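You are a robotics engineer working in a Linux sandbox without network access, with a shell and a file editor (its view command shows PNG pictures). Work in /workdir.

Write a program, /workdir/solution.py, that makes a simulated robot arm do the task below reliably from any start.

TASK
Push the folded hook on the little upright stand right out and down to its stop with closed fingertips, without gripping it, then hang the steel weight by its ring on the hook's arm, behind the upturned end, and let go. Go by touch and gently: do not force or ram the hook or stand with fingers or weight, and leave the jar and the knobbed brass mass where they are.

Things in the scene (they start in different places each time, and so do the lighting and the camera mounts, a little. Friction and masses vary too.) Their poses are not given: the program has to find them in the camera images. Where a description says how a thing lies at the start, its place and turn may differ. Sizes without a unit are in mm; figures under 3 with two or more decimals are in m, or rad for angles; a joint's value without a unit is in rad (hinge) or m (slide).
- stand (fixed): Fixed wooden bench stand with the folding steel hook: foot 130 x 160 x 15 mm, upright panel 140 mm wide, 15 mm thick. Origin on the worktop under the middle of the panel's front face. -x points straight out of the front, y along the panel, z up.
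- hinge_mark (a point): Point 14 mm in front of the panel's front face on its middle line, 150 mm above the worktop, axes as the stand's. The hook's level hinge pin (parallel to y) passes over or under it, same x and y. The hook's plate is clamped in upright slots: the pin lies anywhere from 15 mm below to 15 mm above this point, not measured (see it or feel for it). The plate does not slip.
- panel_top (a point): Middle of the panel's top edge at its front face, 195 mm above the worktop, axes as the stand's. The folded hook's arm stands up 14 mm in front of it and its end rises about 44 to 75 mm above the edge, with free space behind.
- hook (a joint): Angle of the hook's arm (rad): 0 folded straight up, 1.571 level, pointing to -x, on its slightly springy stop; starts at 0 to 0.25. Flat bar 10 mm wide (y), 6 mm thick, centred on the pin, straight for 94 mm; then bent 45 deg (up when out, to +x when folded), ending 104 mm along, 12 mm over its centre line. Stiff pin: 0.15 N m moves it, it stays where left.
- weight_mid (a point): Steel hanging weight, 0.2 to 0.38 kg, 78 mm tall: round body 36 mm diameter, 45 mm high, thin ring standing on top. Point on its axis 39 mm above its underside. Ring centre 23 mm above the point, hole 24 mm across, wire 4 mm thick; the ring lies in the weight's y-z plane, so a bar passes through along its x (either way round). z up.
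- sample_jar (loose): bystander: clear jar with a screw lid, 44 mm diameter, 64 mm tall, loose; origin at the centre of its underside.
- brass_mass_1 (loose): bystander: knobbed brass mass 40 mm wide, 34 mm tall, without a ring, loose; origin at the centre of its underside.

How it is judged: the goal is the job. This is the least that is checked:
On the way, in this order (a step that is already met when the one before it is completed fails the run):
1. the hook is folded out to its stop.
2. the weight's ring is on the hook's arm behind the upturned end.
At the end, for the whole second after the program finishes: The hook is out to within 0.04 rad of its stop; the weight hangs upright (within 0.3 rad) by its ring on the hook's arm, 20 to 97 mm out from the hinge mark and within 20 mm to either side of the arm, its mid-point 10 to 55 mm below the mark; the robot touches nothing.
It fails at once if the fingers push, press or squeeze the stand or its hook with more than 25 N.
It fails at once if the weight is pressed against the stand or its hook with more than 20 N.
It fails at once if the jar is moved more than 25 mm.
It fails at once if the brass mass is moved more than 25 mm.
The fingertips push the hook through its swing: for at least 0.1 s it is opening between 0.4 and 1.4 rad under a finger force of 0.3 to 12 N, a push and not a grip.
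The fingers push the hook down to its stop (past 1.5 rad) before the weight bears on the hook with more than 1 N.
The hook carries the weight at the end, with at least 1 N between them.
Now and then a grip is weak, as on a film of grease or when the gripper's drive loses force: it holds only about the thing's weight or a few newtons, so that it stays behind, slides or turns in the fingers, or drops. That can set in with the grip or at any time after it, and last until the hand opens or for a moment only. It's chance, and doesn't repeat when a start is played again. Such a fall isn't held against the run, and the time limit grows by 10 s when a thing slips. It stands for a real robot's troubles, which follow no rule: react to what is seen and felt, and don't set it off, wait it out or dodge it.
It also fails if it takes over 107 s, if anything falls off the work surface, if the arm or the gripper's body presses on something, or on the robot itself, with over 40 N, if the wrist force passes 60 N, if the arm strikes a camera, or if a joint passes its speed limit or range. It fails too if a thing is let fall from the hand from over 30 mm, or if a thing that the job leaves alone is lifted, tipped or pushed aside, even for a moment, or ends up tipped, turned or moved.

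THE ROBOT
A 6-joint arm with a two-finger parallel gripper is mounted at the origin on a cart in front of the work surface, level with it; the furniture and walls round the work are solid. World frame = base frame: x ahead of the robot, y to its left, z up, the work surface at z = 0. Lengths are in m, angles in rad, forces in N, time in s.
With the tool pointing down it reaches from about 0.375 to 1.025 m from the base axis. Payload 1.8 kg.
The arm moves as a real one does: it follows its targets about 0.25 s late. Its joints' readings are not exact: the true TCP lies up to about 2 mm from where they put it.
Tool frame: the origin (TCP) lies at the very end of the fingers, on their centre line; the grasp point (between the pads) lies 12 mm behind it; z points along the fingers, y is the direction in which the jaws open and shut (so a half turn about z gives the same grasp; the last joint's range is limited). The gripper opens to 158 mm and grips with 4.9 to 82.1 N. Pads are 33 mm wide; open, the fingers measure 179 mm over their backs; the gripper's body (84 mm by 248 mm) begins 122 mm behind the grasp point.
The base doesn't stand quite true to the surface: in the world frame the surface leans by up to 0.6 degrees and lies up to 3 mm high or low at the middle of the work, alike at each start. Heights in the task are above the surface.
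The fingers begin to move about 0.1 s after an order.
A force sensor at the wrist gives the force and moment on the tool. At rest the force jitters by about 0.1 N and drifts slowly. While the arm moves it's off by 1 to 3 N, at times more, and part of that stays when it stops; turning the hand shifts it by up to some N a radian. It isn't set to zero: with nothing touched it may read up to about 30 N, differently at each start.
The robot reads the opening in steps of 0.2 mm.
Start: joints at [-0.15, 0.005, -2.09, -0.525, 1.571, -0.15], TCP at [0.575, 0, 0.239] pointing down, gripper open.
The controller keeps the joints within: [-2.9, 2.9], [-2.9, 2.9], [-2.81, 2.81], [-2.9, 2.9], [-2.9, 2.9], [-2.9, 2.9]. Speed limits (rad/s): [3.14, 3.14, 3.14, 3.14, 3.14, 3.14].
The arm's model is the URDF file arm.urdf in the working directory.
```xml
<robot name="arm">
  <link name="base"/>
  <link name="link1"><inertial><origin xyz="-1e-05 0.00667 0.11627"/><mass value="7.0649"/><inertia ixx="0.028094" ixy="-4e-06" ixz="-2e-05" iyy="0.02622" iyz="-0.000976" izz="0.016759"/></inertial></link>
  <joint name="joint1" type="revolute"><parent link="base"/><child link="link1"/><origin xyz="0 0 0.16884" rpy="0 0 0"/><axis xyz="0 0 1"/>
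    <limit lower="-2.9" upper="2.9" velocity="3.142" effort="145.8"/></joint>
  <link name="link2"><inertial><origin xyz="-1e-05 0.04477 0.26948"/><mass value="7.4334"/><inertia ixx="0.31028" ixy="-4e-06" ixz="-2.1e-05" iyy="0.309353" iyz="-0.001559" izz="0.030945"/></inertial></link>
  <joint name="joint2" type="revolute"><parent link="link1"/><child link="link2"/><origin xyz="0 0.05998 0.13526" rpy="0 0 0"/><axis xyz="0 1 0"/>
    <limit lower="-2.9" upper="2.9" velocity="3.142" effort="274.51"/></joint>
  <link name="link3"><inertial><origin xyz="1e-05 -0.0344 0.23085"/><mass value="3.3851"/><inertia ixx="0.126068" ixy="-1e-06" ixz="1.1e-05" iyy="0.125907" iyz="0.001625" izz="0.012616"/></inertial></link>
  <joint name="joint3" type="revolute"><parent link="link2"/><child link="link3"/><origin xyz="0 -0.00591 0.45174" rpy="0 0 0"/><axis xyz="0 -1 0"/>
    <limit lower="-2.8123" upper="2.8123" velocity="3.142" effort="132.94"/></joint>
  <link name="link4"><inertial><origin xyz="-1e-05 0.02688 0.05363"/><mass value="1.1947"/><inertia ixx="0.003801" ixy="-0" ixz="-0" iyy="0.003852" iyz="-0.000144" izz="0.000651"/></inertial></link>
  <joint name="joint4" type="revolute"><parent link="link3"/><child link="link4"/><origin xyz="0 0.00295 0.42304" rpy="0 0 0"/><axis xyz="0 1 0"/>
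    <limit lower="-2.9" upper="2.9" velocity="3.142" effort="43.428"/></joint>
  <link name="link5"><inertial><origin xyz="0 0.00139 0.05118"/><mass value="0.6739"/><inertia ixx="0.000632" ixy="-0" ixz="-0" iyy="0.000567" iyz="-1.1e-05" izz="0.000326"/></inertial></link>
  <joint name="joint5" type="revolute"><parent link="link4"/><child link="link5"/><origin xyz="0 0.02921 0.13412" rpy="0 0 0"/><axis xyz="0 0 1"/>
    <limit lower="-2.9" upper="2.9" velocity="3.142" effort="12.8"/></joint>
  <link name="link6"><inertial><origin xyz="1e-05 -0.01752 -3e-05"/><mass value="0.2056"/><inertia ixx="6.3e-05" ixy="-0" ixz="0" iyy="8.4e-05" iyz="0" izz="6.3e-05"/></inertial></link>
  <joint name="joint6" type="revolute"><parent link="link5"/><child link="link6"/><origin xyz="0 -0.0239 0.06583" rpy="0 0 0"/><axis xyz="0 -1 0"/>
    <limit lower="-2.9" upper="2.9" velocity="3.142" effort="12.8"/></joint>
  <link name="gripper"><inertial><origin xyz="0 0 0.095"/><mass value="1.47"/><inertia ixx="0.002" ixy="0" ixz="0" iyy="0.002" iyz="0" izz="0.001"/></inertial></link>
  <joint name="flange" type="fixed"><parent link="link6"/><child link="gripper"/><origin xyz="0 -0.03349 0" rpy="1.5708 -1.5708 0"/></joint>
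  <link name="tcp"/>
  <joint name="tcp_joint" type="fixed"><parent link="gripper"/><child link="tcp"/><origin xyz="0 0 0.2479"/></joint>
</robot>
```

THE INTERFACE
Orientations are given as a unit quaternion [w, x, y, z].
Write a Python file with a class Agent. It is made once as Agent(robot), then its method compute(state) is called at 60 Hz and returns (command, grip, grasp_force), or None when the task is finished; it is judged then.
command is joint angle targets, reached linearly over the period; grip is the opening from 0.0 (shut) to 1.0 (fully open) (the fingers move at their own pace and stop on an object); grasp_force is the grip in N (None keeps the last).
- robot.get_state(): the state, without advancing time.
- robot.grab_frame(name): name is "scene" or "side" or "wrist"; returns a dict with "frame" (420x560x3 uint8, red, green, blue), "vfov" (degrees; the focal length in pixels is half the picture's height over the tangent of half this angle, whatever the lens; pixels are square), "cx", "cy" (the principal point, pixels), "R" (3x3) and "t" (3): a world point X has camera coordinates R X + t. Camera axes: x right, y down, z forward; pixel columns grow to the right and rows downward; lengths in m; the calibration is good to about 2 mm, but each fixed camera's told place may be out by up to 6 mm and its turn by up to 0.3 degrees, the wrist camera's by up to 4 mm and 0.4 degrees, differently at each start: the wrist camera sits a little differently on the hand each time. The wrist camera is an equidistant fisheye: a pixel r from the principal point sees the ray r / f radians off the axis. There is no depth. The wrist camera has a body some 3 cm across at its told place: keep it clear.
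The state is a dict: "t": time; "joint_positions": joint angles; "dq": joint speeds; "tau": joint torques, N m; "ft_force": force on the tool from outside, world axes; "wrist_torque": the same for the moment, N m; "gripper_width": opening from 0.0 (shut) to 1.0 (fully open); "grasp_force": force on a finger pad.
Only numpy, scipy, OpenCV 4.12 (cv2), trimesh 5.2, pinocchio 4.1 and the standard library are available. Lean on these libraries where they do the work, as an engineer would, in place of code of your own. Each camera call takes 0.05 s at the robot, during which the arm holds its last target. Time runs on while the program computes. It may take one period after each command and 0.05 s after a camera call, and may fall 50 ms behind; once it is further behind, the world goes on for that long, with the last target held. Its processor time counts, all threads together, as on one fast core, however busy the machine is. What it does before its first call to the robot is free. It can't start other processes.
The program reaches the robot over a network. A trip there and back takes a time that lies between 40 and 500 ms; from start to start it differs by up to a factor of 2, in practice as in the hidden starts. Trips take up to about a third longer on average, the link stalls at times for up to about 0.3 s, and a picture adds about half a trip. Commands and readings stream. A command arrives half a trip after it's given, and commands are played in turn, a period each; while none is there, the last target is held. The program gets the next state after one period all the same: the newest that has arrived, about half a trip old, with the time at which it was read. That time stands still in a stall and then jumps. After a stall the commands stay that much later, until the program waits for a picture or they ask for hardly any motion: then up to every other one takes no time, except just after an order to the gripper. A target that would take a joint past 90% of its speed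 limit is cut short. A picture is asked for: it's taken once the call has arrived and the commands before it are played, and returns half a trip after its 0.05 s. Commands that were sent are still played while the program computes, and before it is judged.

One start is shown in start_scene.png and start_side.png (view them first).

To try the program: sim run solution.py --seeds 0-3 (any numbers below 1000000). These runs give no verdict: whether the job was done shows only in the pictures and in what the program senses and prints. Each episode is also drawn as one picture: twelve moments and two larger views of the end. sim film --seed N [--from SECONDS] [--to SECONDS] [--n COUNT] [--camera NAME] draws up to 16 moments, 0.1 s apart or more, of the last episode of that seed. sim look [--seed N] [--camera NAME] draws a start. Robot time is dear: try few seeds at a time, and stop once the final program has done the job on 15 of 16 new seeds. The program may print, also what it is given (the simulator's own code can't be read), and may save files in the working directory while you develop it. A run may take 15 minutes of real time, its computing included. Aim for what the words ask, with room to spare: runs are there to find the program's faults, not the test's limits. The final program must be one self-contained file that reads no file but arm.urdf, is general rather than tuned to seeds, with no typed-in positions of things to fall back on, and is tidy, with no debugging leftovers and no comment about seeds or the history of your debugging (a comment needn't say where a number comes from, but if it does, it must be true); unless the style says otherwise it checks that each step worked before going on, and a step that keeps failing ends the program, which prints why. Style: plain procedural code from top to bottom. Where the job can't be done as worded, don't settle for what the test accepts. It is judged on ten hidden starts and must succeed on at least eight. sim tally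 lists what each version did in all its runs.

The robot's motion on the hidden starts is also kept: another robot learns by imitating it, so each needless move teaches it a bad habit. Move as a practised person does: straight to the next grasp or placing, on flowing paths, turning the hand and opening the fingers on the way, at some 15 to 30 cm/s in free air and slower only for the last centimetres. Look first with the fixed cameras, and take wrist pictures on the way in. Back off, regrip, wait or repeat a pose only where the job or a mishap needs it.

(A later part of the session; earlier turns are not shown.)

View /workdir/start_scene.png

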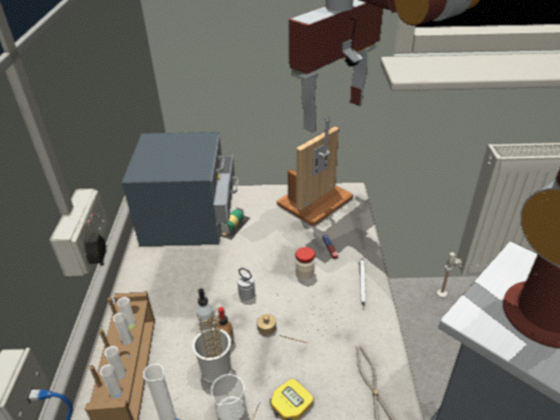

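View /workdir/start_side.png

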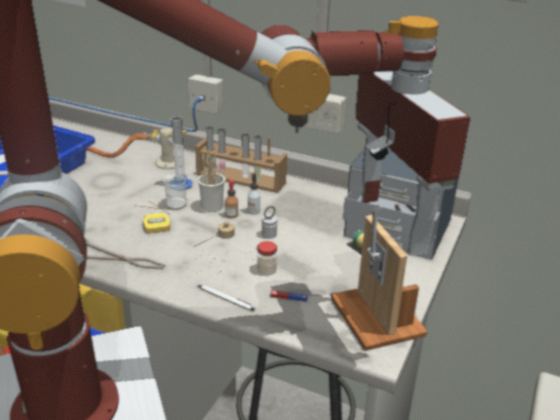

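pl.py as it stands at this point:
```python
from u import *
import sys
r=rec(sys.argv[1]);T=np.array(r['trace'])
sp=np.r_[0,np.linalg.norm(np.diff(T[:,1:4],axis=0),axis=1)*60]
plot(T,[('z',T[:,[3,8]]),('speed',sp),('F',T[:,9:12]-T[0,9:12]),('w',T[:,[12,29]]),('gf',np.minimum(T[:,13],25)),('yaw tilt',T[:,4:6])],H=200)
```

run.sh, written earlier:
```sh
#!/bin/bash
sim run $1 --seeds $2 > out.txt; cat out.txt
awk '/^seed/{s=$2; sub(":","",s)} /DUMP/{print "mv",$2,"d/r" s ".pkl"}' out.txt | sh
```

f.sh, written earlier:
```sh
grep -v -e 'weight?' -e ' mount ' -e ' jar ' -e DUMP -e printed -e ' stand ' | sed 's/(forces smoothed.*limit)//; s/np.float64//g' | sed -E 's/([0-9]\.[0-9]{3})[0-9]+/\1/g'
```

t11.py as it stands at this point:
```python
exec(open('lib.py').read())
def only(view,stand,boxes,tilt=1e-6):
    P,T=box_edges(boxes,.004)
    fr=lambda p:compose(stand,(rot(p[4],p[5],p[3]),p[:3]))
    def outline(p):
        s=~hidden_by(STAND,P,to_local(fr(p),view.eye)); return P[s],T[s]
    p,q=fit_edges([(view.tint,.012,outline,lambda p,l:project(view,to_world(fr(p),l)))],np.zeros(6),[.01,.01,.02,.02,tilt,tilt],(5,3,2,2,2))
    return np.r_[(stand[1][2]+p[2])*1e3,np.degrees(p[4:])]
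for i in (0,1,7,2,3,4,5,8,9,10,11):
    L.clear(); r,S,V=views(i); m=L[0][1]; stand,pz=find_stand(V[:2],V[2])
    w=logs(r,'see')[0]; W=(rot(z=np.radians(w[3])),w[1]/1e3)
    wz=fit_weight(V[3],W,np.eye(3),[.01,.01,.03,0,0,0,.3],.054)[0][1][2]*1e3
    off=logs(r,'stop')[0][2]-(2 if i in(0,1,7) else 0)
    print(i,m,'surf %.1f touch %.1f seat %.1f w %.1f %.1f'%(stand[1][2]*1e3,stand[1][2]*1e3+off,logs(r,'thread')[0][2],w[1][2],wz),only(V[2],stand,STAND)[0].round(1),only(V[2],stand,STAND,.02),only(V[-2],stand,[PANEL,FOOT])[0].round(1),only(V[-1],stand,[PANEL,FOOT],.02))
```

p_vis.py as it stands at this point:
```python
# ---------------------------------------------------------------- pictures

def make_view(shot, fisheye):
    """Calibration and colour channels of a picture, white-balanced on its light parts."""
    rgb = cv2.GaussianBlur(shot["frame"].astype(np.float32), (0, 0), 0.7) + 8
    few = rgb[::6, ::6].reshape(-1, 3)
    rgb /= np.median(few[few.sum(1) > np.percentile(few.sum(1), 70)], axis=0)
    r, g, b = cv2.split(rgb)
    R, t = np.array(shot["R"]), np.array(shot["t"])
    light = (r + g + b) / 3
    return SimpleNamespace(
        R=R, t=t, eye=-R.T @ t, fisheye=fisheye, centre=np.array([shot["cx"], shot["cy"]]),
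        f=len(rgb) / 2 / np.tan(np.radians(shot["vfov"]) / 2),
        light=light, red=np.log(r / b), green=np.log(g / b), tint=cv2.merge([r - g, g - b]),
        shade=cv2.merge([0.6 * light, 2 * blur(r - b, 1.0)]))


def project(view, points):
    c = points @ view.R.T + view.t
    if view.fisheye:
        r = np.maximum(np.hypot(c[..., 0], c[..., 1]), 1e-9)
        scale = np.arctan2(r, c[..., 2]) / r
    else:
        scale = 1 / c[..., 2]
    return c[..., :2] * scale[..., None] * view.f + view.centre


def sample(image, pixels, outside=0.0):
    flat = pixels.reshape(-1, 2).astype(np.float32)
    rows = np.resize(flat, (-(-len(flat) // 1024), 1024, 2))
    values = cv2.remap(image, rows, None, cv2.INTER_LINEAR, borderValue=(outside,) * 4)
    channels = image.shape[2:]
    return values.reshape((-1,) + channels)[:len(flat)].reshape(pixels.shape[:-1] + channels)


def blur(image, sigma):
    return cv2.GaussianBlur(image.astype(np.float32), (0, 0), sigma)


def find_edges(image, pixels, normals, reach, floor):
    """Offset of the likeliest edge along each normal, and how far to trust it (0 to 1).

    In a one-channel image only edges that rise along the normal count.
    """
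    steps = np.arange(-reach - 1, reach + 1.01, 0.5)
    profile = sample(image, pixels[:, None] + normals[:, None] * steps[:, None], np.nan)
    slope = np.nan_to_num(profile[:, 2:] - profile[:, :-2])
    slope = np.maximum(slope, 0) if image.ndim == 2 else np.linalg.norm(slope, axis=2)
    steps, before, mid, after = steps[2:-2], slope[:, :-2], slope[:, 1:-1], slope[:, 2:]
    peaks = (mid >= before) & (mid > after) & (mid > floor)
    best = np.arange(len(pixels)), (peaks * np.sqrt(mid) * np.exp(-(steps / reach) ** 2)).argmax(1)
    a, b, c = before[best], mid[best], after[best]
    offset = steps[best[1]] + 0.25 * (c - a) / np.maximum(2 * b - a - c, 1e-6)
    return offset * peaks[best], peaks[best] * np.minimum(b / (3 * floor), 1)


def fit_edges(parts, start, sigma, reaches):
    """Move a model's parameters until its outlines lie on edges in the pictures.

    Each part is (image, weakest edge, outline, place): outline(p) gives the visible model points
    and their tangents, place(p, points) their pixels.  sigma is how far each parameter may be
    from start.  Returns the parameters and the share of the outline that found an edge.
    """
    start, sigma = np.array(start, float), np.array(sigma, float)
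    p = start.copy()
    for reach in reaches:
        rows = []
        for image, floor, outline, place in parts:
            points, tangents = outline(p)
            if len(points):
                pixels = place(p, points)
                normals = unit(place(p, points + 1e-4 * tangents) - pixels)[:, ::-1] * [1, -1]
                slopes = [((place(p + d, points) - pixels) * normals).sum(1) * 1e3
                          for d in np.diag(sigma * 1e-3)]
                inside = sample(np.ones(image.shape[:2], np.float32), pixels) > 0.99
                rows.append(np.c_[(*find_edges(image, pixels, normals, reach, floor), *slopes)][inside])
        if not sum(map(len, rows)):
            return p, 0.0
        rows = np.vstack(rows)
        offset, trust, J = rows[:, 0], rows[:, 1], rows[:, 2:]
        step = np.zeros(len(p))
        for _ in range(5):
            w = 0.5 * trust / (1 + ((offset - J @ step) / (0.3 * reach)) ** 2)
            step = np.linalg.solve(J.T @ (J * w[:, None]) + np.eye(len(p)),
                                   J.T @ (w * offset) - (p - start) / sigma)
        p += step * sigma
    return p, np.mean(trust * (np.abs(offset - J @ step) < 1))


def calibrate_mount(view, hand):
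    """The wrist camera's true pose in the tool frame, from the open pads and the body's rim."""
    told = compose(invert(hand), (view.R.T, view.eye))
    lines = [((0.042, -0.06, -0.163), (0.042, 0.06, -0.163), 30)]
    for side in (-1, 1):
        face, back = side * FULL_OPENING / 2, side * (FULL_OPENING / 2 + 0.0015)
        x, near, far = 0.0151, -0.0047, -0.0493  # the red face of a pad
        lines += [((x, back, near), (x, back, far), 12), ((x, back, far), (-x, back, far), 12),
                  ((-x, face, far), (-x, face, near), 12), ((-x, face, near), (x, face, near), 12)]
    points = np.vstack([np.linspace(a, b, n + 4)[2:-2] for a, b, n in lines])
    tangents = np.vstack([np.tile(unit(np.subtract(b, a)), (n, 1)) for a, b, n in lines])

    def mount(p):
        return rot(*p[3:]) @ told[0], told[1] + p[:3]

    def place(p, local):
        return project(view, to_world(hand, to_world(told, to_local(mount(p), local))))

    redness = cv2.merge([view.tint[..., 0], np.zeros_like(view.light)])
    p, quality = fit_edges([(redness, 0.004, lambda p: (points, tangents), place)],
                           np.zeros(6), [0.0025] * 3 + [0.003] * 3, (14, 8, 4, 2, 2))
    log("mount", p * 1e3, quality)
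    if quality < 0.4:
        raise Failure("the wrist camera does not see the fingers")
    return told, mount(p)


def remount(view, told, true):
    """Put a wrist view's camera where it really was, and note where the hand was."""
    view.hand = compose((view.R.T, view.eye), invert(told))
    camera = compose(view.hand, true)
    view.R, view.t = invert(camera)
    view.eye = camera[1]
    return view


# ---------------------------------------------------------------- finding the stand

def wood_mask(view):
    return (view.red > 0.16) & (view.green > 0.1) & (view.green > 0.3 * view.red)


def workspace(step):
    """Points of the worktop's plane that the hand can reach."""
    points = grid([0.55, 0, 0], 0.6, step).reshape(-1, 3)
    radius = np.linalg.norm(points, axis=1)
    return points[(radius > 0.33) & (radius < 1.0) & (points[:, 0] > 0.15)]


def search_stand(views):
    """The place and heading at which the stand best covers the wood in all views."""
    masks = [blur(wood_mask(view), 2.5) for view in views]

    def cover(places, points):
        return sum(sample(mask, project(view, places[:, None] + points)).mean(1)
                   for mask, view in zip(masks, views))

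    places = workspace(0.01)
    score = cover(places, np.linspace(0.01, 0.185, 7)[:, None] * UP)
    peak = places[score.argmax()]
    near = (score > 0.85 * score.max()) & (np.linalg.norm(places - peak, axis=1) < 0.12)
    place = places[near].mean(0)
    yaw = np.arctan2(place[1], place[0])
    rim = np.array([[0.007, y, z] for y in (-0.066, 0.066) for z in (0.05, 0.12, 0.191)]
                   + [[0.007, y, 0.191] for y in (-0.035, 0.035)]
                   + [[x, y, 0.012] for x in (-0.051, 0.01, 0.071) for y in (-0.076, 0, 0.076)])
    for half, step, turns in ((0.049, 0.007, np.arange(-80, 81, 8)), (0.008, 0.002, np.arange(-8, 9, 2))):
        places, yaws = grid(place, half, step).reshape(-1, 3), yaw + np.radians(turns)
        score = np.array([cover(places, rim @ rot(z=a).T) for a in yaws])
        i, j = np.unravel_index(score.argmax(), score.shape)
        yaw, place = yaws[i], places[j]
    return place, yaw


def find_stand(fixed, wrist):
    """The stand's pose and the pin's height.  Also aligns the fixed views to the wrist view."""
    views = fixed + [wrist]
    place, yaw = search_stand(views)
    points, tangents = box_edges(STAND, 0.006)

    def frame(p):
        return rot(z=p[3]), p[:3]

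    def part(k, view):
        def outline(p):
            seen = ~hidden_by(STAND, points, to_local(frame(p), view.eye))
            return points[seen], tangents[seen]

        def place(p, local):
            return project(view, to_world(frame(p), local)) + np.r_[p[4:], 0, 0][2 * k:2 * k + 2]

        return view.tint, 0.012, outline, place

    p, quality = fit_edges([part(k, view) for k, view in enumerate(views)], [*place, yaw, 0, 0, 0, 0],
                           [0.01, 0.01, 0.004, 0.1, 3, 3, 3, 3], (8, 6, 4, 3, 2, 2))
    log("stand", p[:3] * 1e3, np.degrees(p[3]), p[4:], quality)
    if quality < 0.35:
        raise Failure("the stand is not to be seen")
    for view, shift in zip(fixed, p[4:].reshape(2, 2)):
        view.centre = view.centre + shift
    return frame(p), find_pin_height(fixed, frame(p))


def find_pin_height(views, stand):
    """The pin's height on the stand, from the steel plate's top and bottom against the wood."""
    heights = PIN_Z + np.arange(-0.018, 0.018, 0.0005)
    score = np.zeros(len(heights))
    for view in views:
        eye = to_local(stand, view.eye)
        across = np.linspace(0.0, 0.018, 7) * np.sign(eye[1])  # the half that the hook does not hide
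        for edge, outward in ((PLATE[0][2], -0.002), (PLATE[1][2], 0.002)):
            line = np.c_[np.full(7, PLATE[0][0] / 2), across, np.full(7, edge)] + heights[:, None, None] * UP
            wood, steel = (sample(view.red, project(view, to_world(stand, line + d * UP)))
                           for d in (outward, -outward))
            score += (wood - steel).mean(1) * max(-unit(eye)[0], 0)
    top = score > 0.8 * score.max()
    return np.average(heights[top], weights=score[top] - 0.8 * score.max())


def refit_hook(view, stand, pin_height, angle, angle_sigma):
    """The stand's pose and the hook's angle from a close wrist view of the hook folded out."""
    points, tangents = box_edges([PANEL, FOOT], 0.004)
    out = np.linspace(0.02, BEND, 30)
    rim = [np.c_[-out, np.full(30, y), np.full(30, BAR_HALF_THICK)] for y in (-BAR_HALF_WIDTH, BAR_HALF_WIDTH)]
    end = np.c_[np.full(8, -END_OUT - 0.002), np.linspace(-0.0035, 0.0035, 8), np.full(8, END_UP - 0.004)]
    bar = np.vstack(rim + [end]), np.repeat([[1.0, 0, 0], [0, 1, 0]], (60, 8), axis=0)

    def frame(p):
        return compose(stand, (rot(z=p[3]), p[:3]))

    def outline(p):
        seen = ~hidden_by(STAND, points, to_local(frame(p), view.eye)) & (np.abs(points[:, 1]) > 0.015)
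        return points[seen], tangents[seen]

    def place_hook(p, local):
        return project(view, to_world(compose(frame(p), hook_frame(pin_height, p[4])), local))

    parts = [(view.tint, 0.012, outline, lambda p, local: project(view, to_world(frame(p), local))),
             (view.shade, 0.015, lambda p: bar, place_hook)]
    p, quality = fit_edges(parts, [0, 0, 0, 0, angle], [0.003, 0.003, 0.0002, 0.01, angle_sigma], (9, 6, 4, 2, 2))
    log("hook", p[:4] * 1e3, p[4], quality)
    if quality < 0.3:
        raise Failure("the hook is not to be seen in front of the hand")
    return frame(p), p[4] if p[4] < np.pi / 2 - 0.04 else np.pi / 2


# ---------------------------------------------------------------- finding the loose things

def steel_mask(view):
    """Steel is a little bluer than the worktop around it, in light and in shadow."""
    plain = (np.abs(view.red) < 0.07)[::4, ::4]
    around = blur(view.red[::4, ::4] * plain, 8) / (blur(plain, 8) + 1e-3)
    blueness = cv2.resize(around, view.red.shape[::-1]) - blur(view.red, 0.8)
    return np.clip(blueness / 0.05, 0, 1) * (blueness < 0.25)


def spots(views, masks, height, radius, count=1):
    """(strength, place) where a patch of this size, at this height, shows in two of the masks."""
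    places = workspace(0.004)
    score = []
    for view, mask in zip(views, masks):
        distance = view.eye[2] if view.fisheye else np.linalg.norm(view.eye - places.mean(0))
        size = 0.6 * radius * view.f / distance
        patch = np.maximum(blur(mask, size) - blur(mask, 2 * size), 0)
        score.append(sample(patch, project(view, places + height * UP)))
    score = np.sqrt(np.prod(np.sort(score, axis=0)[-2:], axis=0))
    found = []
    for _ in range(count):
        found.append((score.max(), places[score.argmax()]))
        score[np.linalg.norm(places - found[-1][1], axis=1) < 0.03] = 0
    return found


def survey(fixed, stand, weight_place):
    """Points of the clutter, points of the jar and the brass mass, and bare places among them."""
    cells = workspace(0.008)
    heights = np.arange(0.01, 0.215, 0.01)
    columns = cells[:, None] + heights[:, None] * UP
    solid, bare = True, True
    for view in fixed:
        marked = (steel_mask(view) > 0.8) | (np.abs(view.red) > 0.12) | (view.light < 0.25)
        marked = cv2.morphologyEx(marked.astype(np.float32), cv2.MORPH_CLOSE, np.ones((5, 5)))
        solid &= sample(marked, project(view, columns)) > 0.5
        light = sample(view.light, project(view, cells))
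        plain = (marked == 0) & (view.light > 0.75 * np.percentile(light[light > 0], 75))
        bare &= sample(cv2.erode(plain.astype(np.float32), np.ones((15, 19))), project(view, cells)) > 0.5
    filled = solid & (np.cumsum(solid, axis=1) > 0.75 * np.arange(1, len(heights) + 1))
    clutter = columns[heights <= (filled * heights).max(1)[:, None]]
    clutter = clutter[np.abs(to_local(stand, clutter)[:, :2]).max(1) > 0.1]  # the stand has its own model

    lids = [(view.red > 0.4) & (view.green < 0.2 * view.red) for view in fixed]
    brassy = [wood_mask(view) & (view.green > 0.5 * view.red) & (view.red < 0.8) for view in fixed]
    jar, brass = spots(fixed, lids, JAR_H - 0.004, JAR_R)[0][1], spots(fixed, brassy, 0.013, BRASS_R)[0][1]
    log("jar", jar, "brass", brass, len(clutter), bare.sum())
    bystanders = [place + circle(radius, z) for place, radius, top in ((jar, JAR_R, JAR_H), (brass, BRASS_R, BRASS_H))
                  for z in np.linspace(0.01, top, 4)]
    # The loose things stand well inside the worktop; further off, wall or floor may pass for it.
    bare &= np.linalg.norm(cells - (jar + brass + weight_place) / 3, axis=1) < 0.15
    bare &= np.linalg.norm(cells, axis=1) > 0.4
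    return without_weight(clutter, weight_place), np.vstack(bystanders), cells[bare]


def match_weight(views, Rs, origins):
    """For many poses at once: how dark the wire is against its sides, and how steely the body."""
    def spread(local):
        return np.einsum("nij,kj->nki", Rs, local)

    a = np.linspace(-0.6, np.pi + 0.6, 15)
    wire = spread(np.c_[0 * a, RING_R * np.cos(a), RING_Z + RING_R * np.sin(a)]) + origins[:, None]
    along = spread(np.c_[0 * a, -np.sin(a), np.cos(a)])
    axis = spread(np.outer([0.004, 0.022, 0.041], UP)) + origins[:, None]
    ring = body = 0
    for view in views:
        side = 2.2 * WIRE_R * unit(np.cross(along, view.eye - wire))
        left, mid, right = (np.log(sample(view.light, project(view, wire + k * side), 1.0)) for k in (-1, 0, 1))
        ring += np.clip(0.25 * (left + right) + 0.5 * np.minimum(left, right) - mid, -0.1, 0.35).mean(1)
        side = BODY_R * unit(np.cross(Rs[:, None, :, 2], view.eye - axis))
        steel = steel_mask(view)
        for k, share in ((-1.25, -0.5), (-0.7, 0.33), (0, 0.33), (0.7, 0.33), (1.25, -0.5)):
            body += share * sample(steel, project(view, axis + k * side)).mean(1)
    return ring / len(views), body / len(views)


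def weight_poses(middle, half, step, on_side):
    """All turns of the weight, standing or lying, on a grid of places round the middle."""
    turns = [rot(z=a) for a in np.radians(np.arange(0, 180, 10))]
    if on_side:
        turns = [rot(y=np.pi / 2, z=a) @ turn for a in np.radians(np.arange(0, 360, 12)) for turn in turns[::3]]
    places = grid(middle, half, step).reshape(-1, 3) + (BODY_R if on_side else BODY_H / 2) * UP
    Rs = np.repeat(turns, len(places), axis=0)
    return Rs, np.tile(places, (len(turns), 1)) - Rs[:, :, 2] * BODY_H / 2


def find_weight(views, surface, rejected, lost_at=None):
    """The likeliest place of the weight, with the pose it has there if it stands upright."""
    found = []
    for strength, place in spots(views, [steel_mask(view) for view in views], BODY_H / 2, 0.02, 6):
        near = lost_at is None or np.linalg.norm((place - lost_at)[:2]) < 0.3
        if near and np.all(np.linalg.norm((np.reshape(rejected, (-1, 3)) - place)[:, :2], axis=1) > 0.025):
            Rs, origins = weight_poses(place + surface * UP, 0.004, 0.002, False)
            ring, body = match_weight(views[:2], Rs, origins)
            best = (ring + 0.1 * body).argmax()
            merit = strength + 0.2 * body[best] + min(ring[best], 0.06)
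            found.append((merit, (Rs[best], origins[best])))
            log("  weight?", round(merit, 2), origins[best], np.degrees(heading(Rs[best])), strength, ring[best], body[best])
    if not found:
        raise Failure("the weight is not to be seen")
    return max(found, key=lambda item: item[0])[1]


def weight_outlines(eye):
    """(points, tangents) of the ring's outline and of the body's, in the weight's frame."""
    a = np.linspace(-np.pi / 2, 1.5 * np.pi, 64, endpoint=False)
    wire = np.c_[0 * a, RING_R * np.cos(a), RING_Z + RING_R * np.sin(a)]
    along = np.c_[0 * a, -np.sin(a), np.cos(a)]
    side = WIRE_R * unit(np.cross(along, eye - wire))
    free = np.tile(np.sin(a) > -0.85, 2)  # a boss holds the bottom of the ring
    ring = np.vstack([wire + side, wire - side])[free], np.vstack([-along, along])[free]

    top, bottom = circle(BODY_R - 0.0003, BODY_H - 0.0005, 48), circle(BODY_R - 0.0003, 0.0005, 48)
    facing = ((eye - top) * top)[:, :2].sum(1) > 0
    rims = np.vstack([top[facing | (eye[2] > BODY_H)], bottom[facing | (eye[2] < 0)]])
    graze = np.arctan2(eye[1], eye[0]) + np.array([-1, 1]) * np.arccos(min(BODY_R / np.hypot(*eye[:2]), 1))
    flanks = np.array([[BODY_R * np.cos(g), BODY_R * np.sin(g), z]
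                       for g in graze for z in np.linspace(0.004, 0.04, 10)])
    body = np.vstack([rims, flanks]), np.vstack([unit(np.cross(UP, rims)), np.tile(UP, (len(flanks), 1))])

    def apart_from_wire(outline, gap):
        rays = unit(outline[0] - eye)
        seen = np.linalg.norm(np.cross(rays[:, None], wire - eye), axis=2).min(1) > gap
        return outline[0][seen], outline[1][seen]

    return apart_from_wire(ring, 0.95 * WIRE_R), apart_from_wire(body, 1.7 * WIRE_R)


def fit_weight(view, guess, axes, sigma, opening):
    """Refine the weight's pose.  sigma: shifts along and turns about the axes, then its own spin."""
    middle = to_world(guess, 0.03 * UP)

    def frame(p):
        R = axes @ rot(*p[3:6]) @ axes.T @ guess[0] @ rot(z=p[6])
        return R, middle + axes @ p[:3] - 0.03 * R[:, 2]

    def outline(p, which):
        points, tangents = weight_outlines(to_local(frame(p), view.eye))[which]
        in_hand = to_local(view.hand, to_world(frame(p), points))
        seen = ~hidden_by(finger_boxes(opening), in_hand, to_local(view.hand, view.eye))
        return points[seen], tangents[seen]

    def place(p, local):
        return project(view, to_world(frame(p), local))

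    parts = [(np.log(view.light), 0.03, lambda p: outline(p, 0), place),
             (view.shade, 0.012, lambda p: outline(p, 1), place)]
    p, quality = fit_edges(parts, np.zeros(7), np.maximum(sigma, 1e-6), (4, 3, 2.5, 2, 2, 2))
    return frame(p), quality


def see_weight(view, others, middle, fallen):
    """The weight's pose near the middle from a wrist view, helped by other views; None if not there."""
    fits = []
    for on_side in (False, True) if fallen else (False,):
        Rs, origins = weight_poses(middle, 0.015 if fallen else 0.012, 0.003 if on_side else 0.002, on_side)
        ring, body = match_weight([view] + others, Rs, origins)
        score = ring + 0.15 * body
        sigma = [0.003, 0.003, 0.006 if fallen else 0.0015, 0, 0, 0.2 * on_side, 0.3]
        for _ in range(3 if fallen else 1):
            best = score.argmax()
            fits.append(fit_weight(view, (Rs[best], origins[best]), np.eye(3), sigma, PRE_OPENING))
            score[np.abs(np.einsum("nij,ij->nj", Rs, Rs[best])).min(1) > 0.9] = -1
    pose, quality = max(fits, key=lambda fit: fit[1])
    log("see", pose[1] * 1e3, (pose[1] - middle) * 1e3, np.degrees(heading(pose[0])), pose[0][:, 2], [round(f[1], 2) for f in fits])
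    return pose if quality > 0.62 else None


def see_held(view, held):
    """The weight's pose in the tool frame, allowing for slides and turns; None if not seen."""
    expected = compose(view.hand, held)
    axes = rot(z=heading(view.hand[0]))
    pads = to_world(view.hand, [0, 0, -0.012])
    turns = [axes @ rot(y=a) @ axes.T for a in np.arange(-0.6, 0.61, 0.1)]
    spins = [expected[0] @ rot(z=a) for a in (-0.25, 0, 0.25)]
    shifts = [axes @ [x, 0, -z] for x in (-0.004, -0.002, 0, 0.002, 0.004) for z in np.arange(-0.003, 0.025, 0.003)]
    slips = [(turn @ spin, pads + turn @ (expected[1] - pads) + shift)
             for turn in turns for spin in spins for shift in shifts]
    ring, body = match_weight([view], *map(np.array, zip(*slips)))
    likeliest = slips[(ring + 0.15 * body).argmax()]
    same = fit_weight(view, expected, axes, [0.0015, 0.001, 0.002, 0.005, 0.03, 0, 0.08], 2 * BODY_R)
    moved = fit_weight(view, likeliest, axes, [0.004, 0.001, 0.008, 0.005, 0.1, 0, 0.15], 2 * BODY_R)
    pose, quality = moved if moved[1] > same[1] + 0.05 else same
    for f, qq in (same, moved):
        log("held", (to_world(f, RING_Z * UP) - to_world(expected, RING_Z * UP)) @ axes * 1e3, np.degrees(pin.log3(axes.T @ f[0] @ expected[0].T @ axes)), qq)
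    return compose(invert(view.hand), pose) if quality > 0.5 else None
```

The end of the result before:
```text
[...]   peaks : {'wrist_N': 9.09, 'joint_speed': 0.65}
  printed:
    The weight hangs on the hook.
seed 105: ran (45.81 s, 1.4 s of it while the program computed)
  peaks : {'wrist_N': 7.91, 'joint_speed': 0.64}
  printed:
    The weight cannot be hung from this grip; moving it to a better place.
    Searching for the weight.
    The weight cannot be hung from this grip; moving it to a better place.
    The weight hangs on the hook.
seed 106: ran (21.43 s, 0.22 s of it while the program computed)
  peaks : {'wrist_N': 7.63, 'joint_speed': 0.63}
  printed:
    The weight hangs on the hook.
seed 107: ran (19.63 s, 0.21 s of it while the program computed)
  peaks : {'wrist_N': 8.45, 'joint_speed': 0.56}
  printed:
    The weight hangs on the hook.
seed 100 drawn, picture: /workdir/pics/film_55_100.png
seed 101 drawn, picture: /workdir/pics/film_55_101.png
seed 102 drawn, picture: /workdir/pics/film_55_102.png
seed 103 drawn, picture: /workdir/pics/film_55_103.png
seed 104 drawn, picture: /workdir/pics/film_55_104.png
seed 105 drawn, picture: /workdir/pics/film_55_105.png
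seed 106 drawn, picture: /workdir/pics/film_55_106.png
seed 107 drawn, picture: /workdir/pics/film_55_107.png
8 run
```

```bash
cd /workdir; ./run.sh x.py 102 | sh f.sh; python3 pl.py 102; sim film --seed 102 --from 1.5 --to 7.9 --n 16 --camera side
```

View /workdir/pics/film_55_105.png

View /workdir/pics/film_55_102.png

View /workdir/v.png

```text
seed 102: ran (7.84 s, 0.24 s of it while the program computed)
  peaks : {'wrist_N': 15.64, 'joint_speed': 0.66}
    0.00 grasp [ 0.382  0.242  0.013 -0.873  0.   ] 0.02 [0]
    5.34 stop True 6.999 [-3.808  0.582  2.141  1.513]
    5.37 grasp [ 0.382  0.242  0.013 -0.873  0.   ] 0.02 [0]
    Stopped: the hand met something on its way to the weight
seed 102 drawn, picture: /workdir/pics/film_56_102.png
1 run
picture: /workdir/pics/part_1_102.png
```

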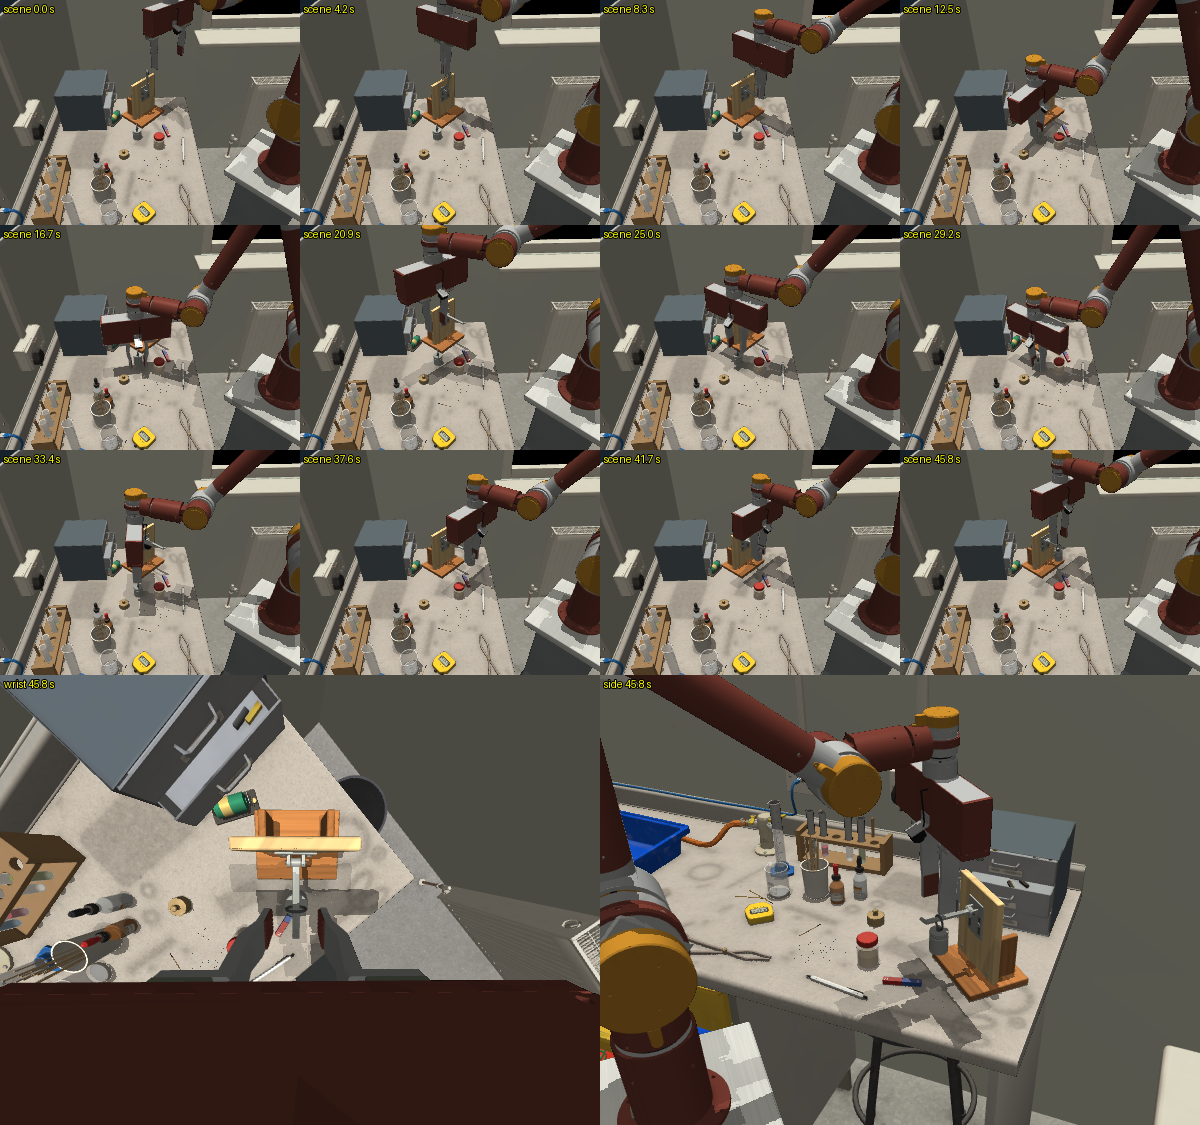

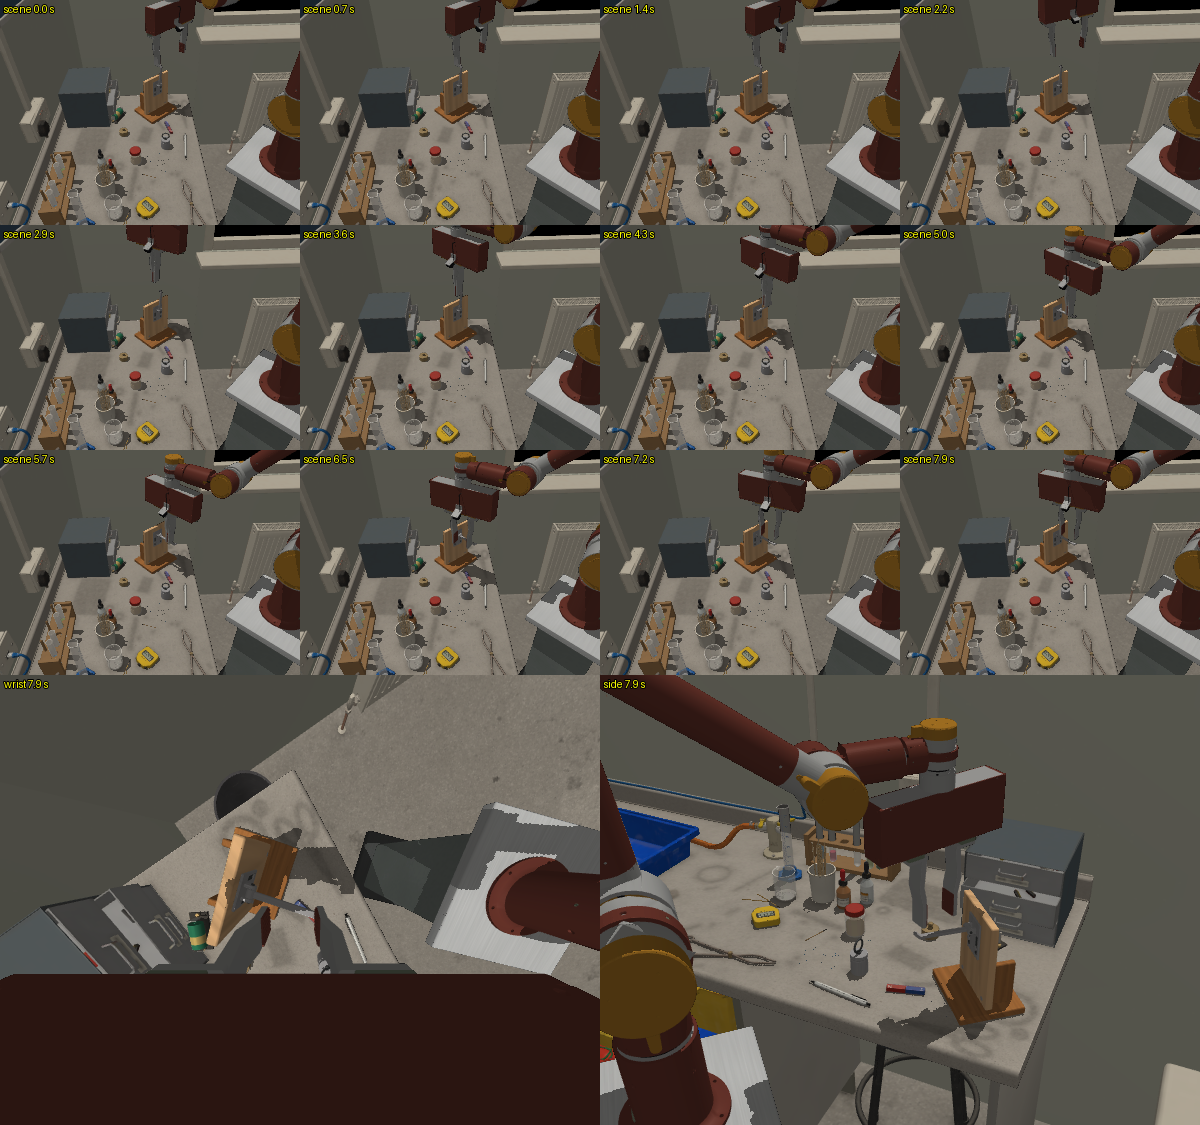

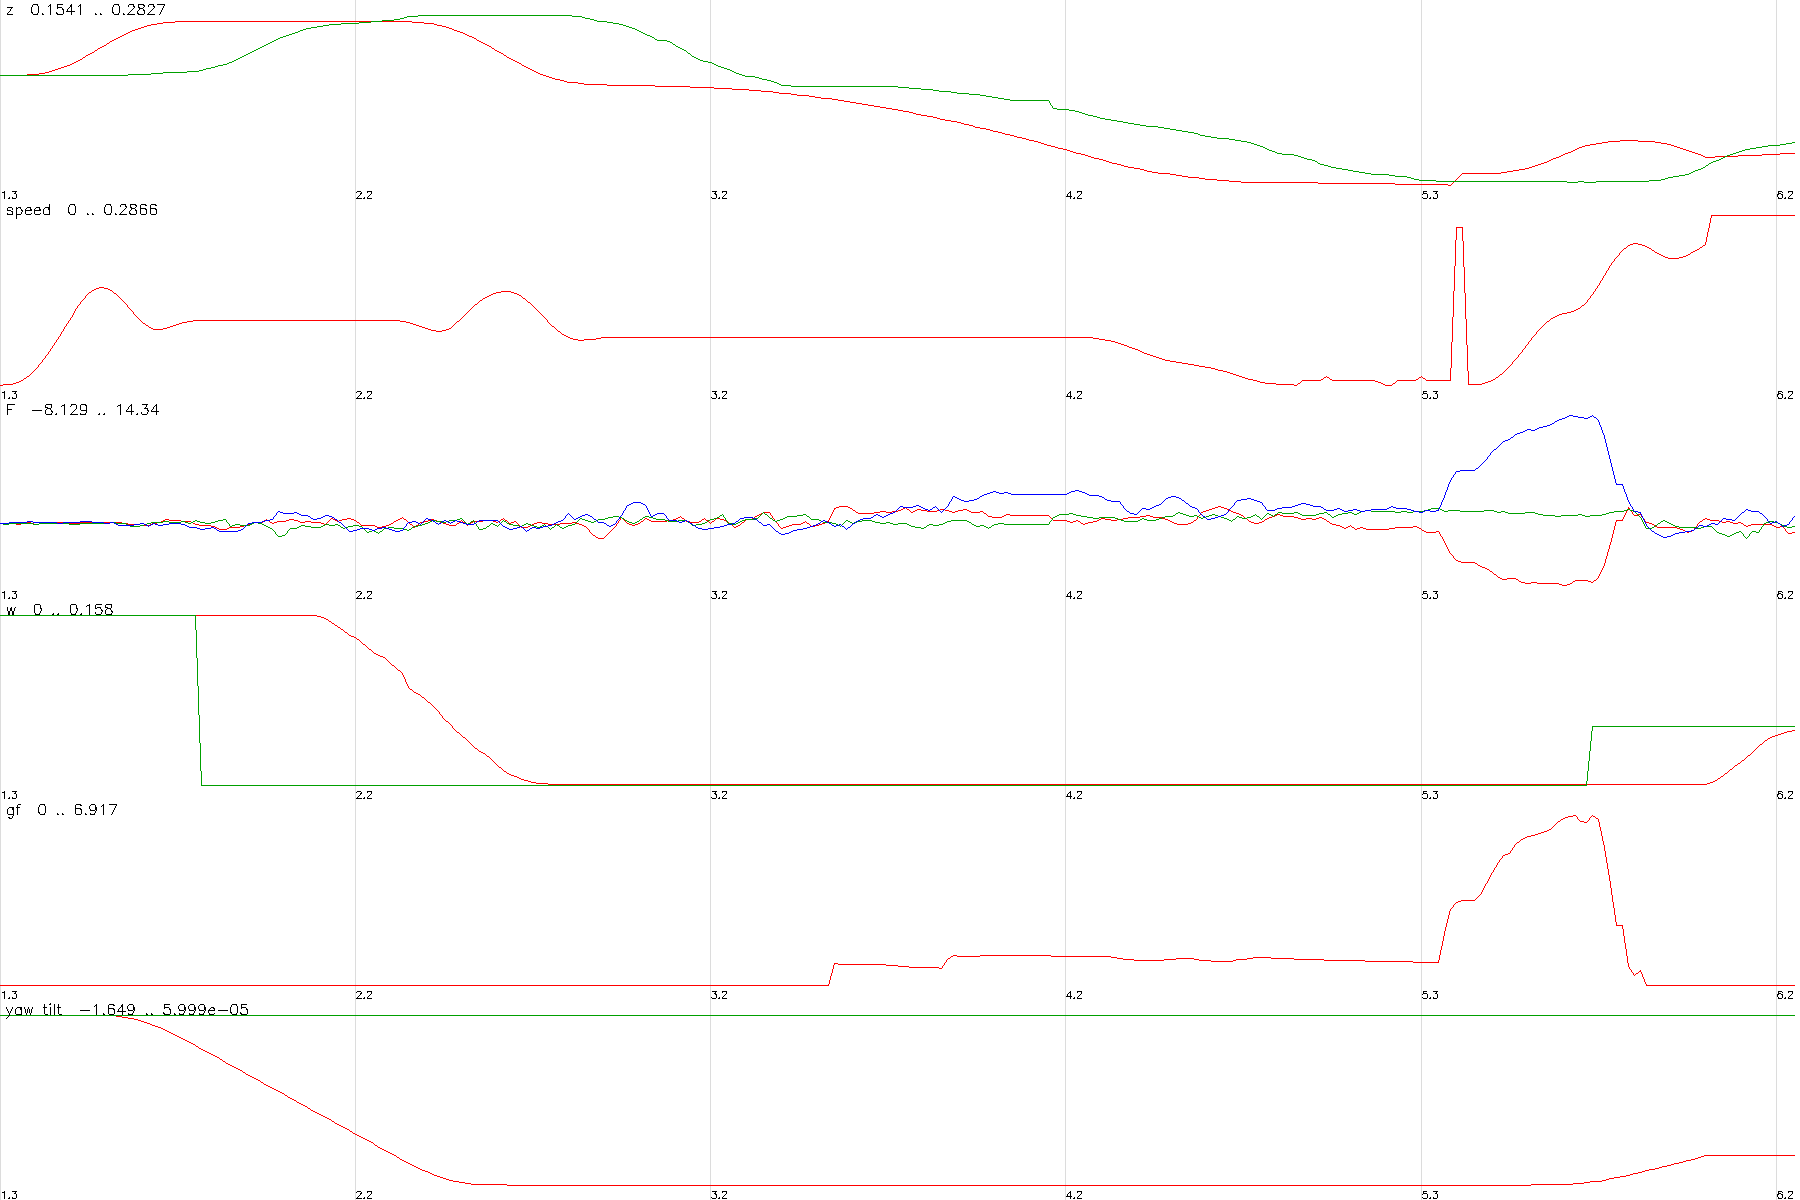

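```bash
cd /workdir; ./run.sh x.py 105 | sh f.sh; cat > t20.py <<'E'
exec(open('t11.py').read().split('for i in (0,1')[0])
for i in (102,105,4,5,6,14,15):
    L.clear(); r,S,V=views(i); stand,pz=find_stand(V[:2],V[2]); print(i,L[0][1],L[0][2].round(2),L[1][1:],round(pz,4),logs(r,'stop')[0][2].round(1),only(V[2],stand,STAND),only(V[2],stand,STAND,.02))
r,S,V=views(102);stand,pz=find_stand(V[:2],V[2]); v=V[2]
im=cv2.resize((255*(S[2][1]['frame']/255.)**.6).astype('u1'),None,fx=4,fy=4,interpolation=cv2.INTER_CUBIC)
P=box_edges(STAND,.004)[0];P=P[~hidden_by(STAND,P,to_local(stand,v.eye))]
for u in project(v,to_world(stand,P)): cv2.circle(im,tuple(np.int32(u*4+2)),1,(0,255,0),-1)
for s in(-1,1):
  for u in project(v,to_world(v.hand,box_edges([((-.0151,s*.079,-.0493),(.0151,s*.079+1e-5,-.0047))],.003)[0])): cv2.circle(im,tuple(np.int32(u*4+2)),1,(0,255,0),-1)
cv2.imwrite('v.png',im[400:1450,300:1800,::-1])
E
python3 t20.py
```

View /workdir/v.png

```text
seed 105: ran (30.55 s, 0.88 s of it while the program computed)
  peaks : {'wrist_N': 13.24, 'joint_speed': 0.64}
    0.00 grasp [0.51  0.26  0.026 0.175 0.   ] 0.008 [50]
    7.94 stop True -1.475 [0.954 0.167 1.141 0.491]
    7.97 grasp [0.51  0.26  0.026 0.175 0.   ] 0.009 [50]
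    9.46 see [509.686 260.368  -3.641] [-0.314  0.368 -0.496] 40.317 [ 0. -0.  1.] [(0.85)]
    9.46 grasp [0.51  0.26  0.024 0.18  0.   ] 0.008 [36]
    11.88 gripped 0.035 20.000 [ 0.712 -0.114  0.832]
    The weight cannot be hung from this grip; moving it to a better place.
    11.88 set down [ 0.479  0.288  0.026 -0.62  -0.002]
    15.43 landed -0.107
    16.71 grasp [ 0.478  0.288  0.017 -0.096  0.   ] 0.019 [0]
    17.43 see [480.221 289.63   -6.588] [ 2.227  1.639 -3.443] -4.906 [ 0. -0.  1.] [(0.92), (0.28), (0.26), (0.24), (0.25), (0.25)]
    17.43 grasp [ 0.48   0.29   0.013 -0.086  0.   ] 0.017 [0]
    19.95 gripped 0.035 19.971 [ 1.289 -0.271  1.491]
    21.98 held [0.194 0.185 1.445] [0.03  0.058 0.259] 0.877
    21.98 held [1.006 0.155 3.37 ] [0.03  0.459 0.305] 0.877
    21.98 hook [ 0.578 -0.06  -0.032 -1.991] 1.570 0.748
    27.24 thread True -4.043 [-0.53  -0.058  2.086 -0.024] [-0.08  -0.     0.094]
    28.57 hangs 0.870 [0.016 0.003 1.   ] 0.038
    28.57 ring at [-66.39   -0.163  -8.457]
    The weight hangs on the hook.
seed 105 drawn, picture: /workdir/pics/film_57_105.png
1 run
102 [-0.79  0.09 -0.7   0.62 -5.2  -1.81] 0.54 (array([560.23,  96.52,  -6.6 ]), np.float64(-4.535673872090404), array([-0.09,  0.3 ,  1.71,  3.23]), np.float64(0.625801462119265)) 0.1539 7.0 [-6.69 -0.    0.  ] [-5.51 -0.21  0.22]
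105 [-0.89 -2.98  0.11  0.03 -1.69  2.76] 0.84 (array([590.93, 130.25,  -1.57]), np.float64(2.111808915152905), array([-0.13, -1.43,  2.26,  3.55]), np.float64(0.6758707942728528)) 0.1482 -1.5 [-1.63  0.    0.  ] [-1.01  0.3   0.07]
4 [ 0.21  0.16 -2.46 -0.36 -5.71  0.83] 0.79 (array([567.23, 110.19,  -5.47]), np.float64(-6.629961509251179), array([-0.6 , -1.06,  0.26,  0.68]), np.float64(0.6859918128684223)) 0.1507 3.2 [-6.77  0.    0.  ] [-3.3   0.13  0.4 ]
5 [-1.52 -0.45 -0.44  0.5  -7.63 -0.47] 0.72 (array([599.19, 113.26,  -4.71]), np.float64(-5.31798689893427), array([-2.23, -1.18, -1.02, -1.63]), np.float64(0.6401236021447039)) 0.1371 2.9 [-6.11  0.    0.  ] [-4.34  0.14  0.35]
6 [-0.76 -0.77  1.73 -0.5   2.64  1.22] 0.84 (array([587.76,  64.96,  -0.58]), np.float64(-2.263947865233478), array([-2.22, -0.27,  1.12, -0.93]), np.float64(0.6785073006555201)) 0.1655 -2.1 [-0.81  0.   -0.  ] [-2.4   0.4  -0.17]
14 [ 0.5  -0.39 -0.47 -0.26  2.45  0.11] 0.84 (array([599.24,  67.79,  -2.63]), np.float64(13.014564156179105), array([-1.32,  0.89, -0.7 ,  2.2 ]), np.float64(0.5438120892555467)) 0.1523 2.8 [-0.38  0.   -0.  ] [-2.31  0.28 -0.42]
15 [-1.09  3.72  1.59 -1.82  2.15  0.08] 0.85 (array([581.48, 116.8 ,  -3.92]), np.float64(-12.806394469559416), array([ 1.49,  1.46, -0.57,  0.91]), np.float64(0.6045156258104356)) 0.1511 2.9 [-3.38  0.    0.  ] [-1.72  0.09  0.23]
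```

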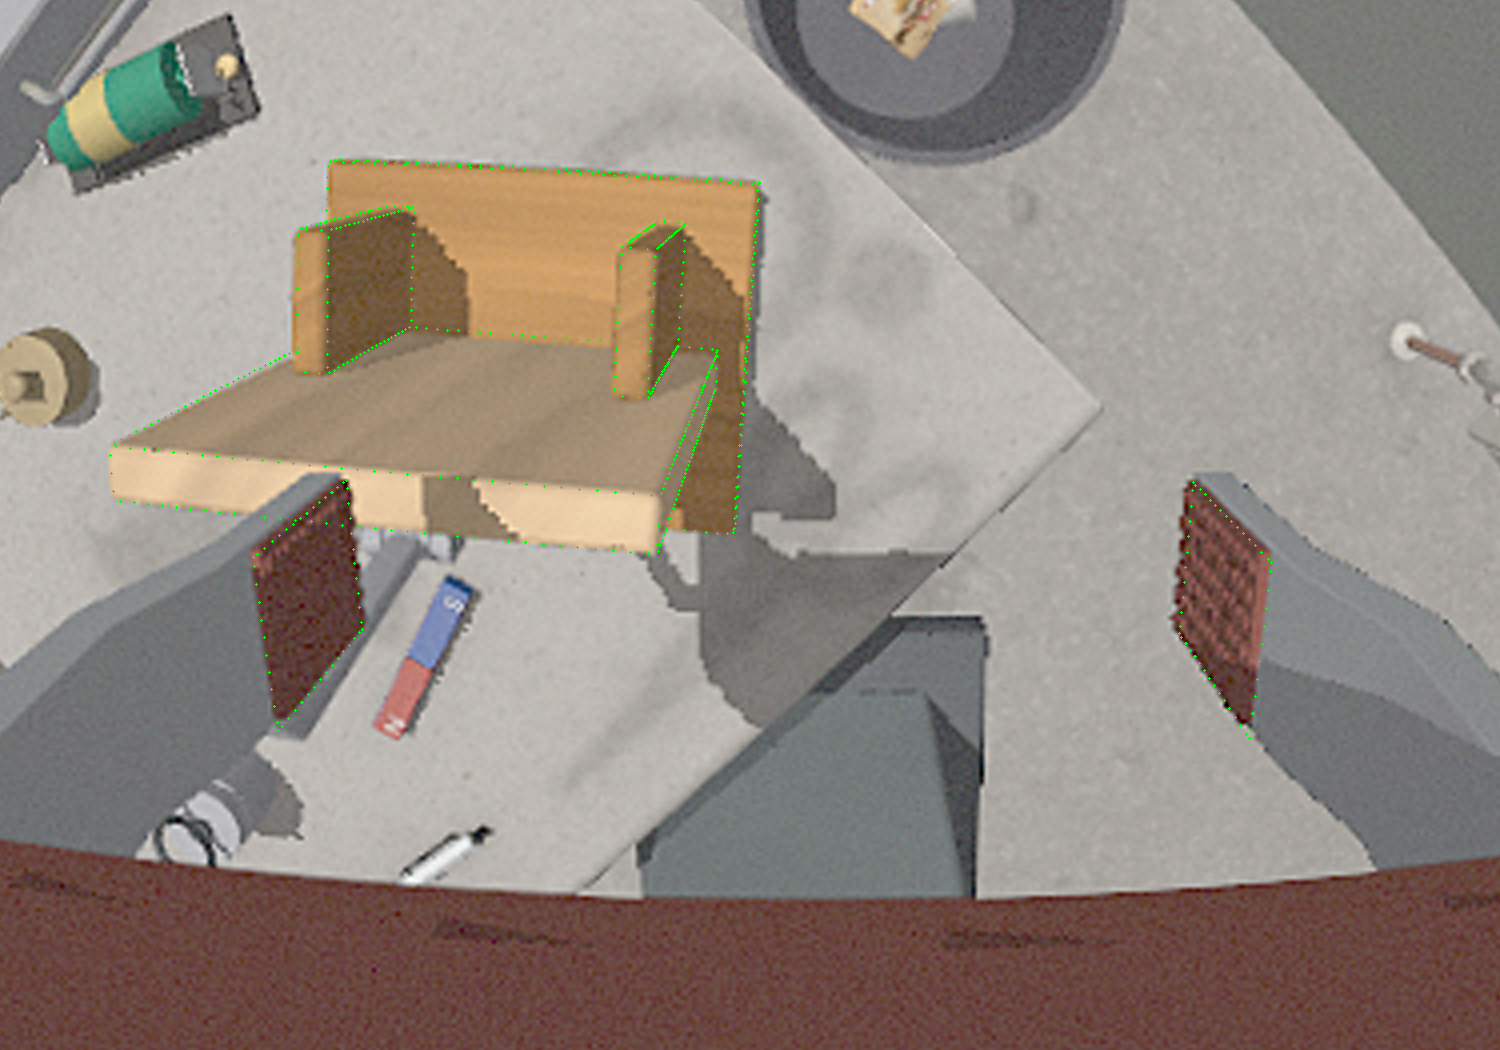

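```bash
cd /workdir; cat > t21.py <<'E'
src=open('lib.py').read(); exec(src)
base=open('p_vis.py').read()
old="redness = cv2.merge([view.tint[..., 0], np.zeros_like(view.light)])"
variants={'A':(old,'0.004'),
'B':("redness = cv2.merge([np.clip(view.tint[..., 0]/view.light,0,.35), np.zeros_like(view.light)])",'0.02'),
'C':("redness = cv2.merge([np.clip(view.tint[..., 0]/view.light,0,.6), np.zeros_like(view.light)])",'0.03'),
'D':("redness = cv2.merge([np.clip(view.tint[..., 0]/view.light,0,.8), np.zeros_like(view.light)])",'0.03'),
'E':("redness = cv2.merge([np.clip(view.tint[..., 0],0,.1), np.zeros_like(view.light)])",'0.004')}
ids=[0,1,2,3,4,5,6,7,8,9,10,11,12,13,14,15,102,105]
R={i:rec(i) for i in ids}
for k,(line,fl) in variants.items():
    exec(base.replace(old,line).replace("(redness, 0.004","(redness, "+fl)); e=[];q=[];M=[]
    for i in ids:
        r=R[i];S=r['shots'];V=[make_view(s[1],s[0]=='wrist') for s in S[:3]]; L.clear()
        remount(V[2],*calibrate_mount(V[2],forward(S[2][2]['joint_positions']))); stand,pz=find_stand(V[:2],V[2])
        kk=[l[1] for l in r['log'] if l[2][0]=='stop'][0]; touch=r['trace'][kk-1][8]
        e.append((touch-.003-pz-stand[1][2])*1e3); q.append(L[0][2]); M.append(L[0][1])
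    print(k,np.round(e,1),'mean %.1f sd %.2f'%(np.mean(e),np.std(e)),'q',np.min(q).round(2),np.mean(M,0),np.std(M,0))
print([round((R[i]['trace'][[l[1] for l in R[i]['log'] if l[2][0]=='stop'][0]-1][8]-.003-find_stand(*(lambda V:(V[:2],V[2]))(views(i)[2]))[1])*1e3,1) for i in ids])
E
python3 t21.py
```

```text
A [ 0.1  1.4  0.7 -0.4  3.2  2.2 -2.2  1.9  0.7  1.2  3.1  1.5  1.4 -0.9  2.5  3.   6.4 -1.6] mean 1.3 sd 1.96 q 0.54 [-0.    0.18 -0.21 -0.24 -0.2   0.23] [1.04 1.64 1.37 0.81 3.31 1.22]
B [ 1.4  2.2  2.1 -0.3  1.4  0.2 -0.8  1.9  1.   1.   2.9  2.2  0.9 -0.5  3.2  4.   2.3 -2.1] mean 1.3 sd 1.49 q 0.75 [-0.05  0.2  -0.26 -0.32  0.01  0.24] [1.48 1.65 1.78 0.71 0.54 1.17]
C [ 1.4  2.2  1.9 -0.5  1.3  0.  -1.   1.8  1.   0.9  2.8  2.2  0.8 -0.7  3.2  3.9  2.4 -2.3] mean 1.2 sd 1.56 q 0.71 [ 0.02  0.21 -0.44 -0.31 -0.06  0.18] [1.45 1.64 1.76 0.66 0.55 0.75]
D [ 1.4  2.   1.8 -0.5  1.3 -0.  -1.1  1.8  1.   1.   2.8  2.2  0.8 -0.7  3.2  3.9  2.5 -2.3] mean 1.2 sd 1.56 q 0.69 [ 0.04  0.21 -0.46 -0.28 -0.07  0.17] [1.45 1.64 1.75 0.65 0.54 0.64]
E [ 1.5  2.3  1.9 -0.3  1.4  0.2 -0.8  1.5  1.1  0.8  2.5  1.7  0.5 -0.1  3.1  4.   2.4 -2.2] mean 1.2 sd 1.46 q 0.74 [-0.11  0.19 -0.28 -0.2   0.42  0.31] [1.44 1.65 1.8  0.65 0.85 1.12]
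[np.float64(-1.0), np.float64(-0.7), np.float64(-0.9), np.float64(-1.8), np.float64(-2.2), np.float64(-2.4), np.float64(-2.9), np.float64(-1.5), np.float64(-1.9), np.float64(-0.9), np.float64(-0.6), np.float64(-0.2), np.float64(-1.5), np.float64(-0.7), np.float64(-0.1), np.float64(-1.1), np.float64(-0.3), np.float64(-3.1)]
```

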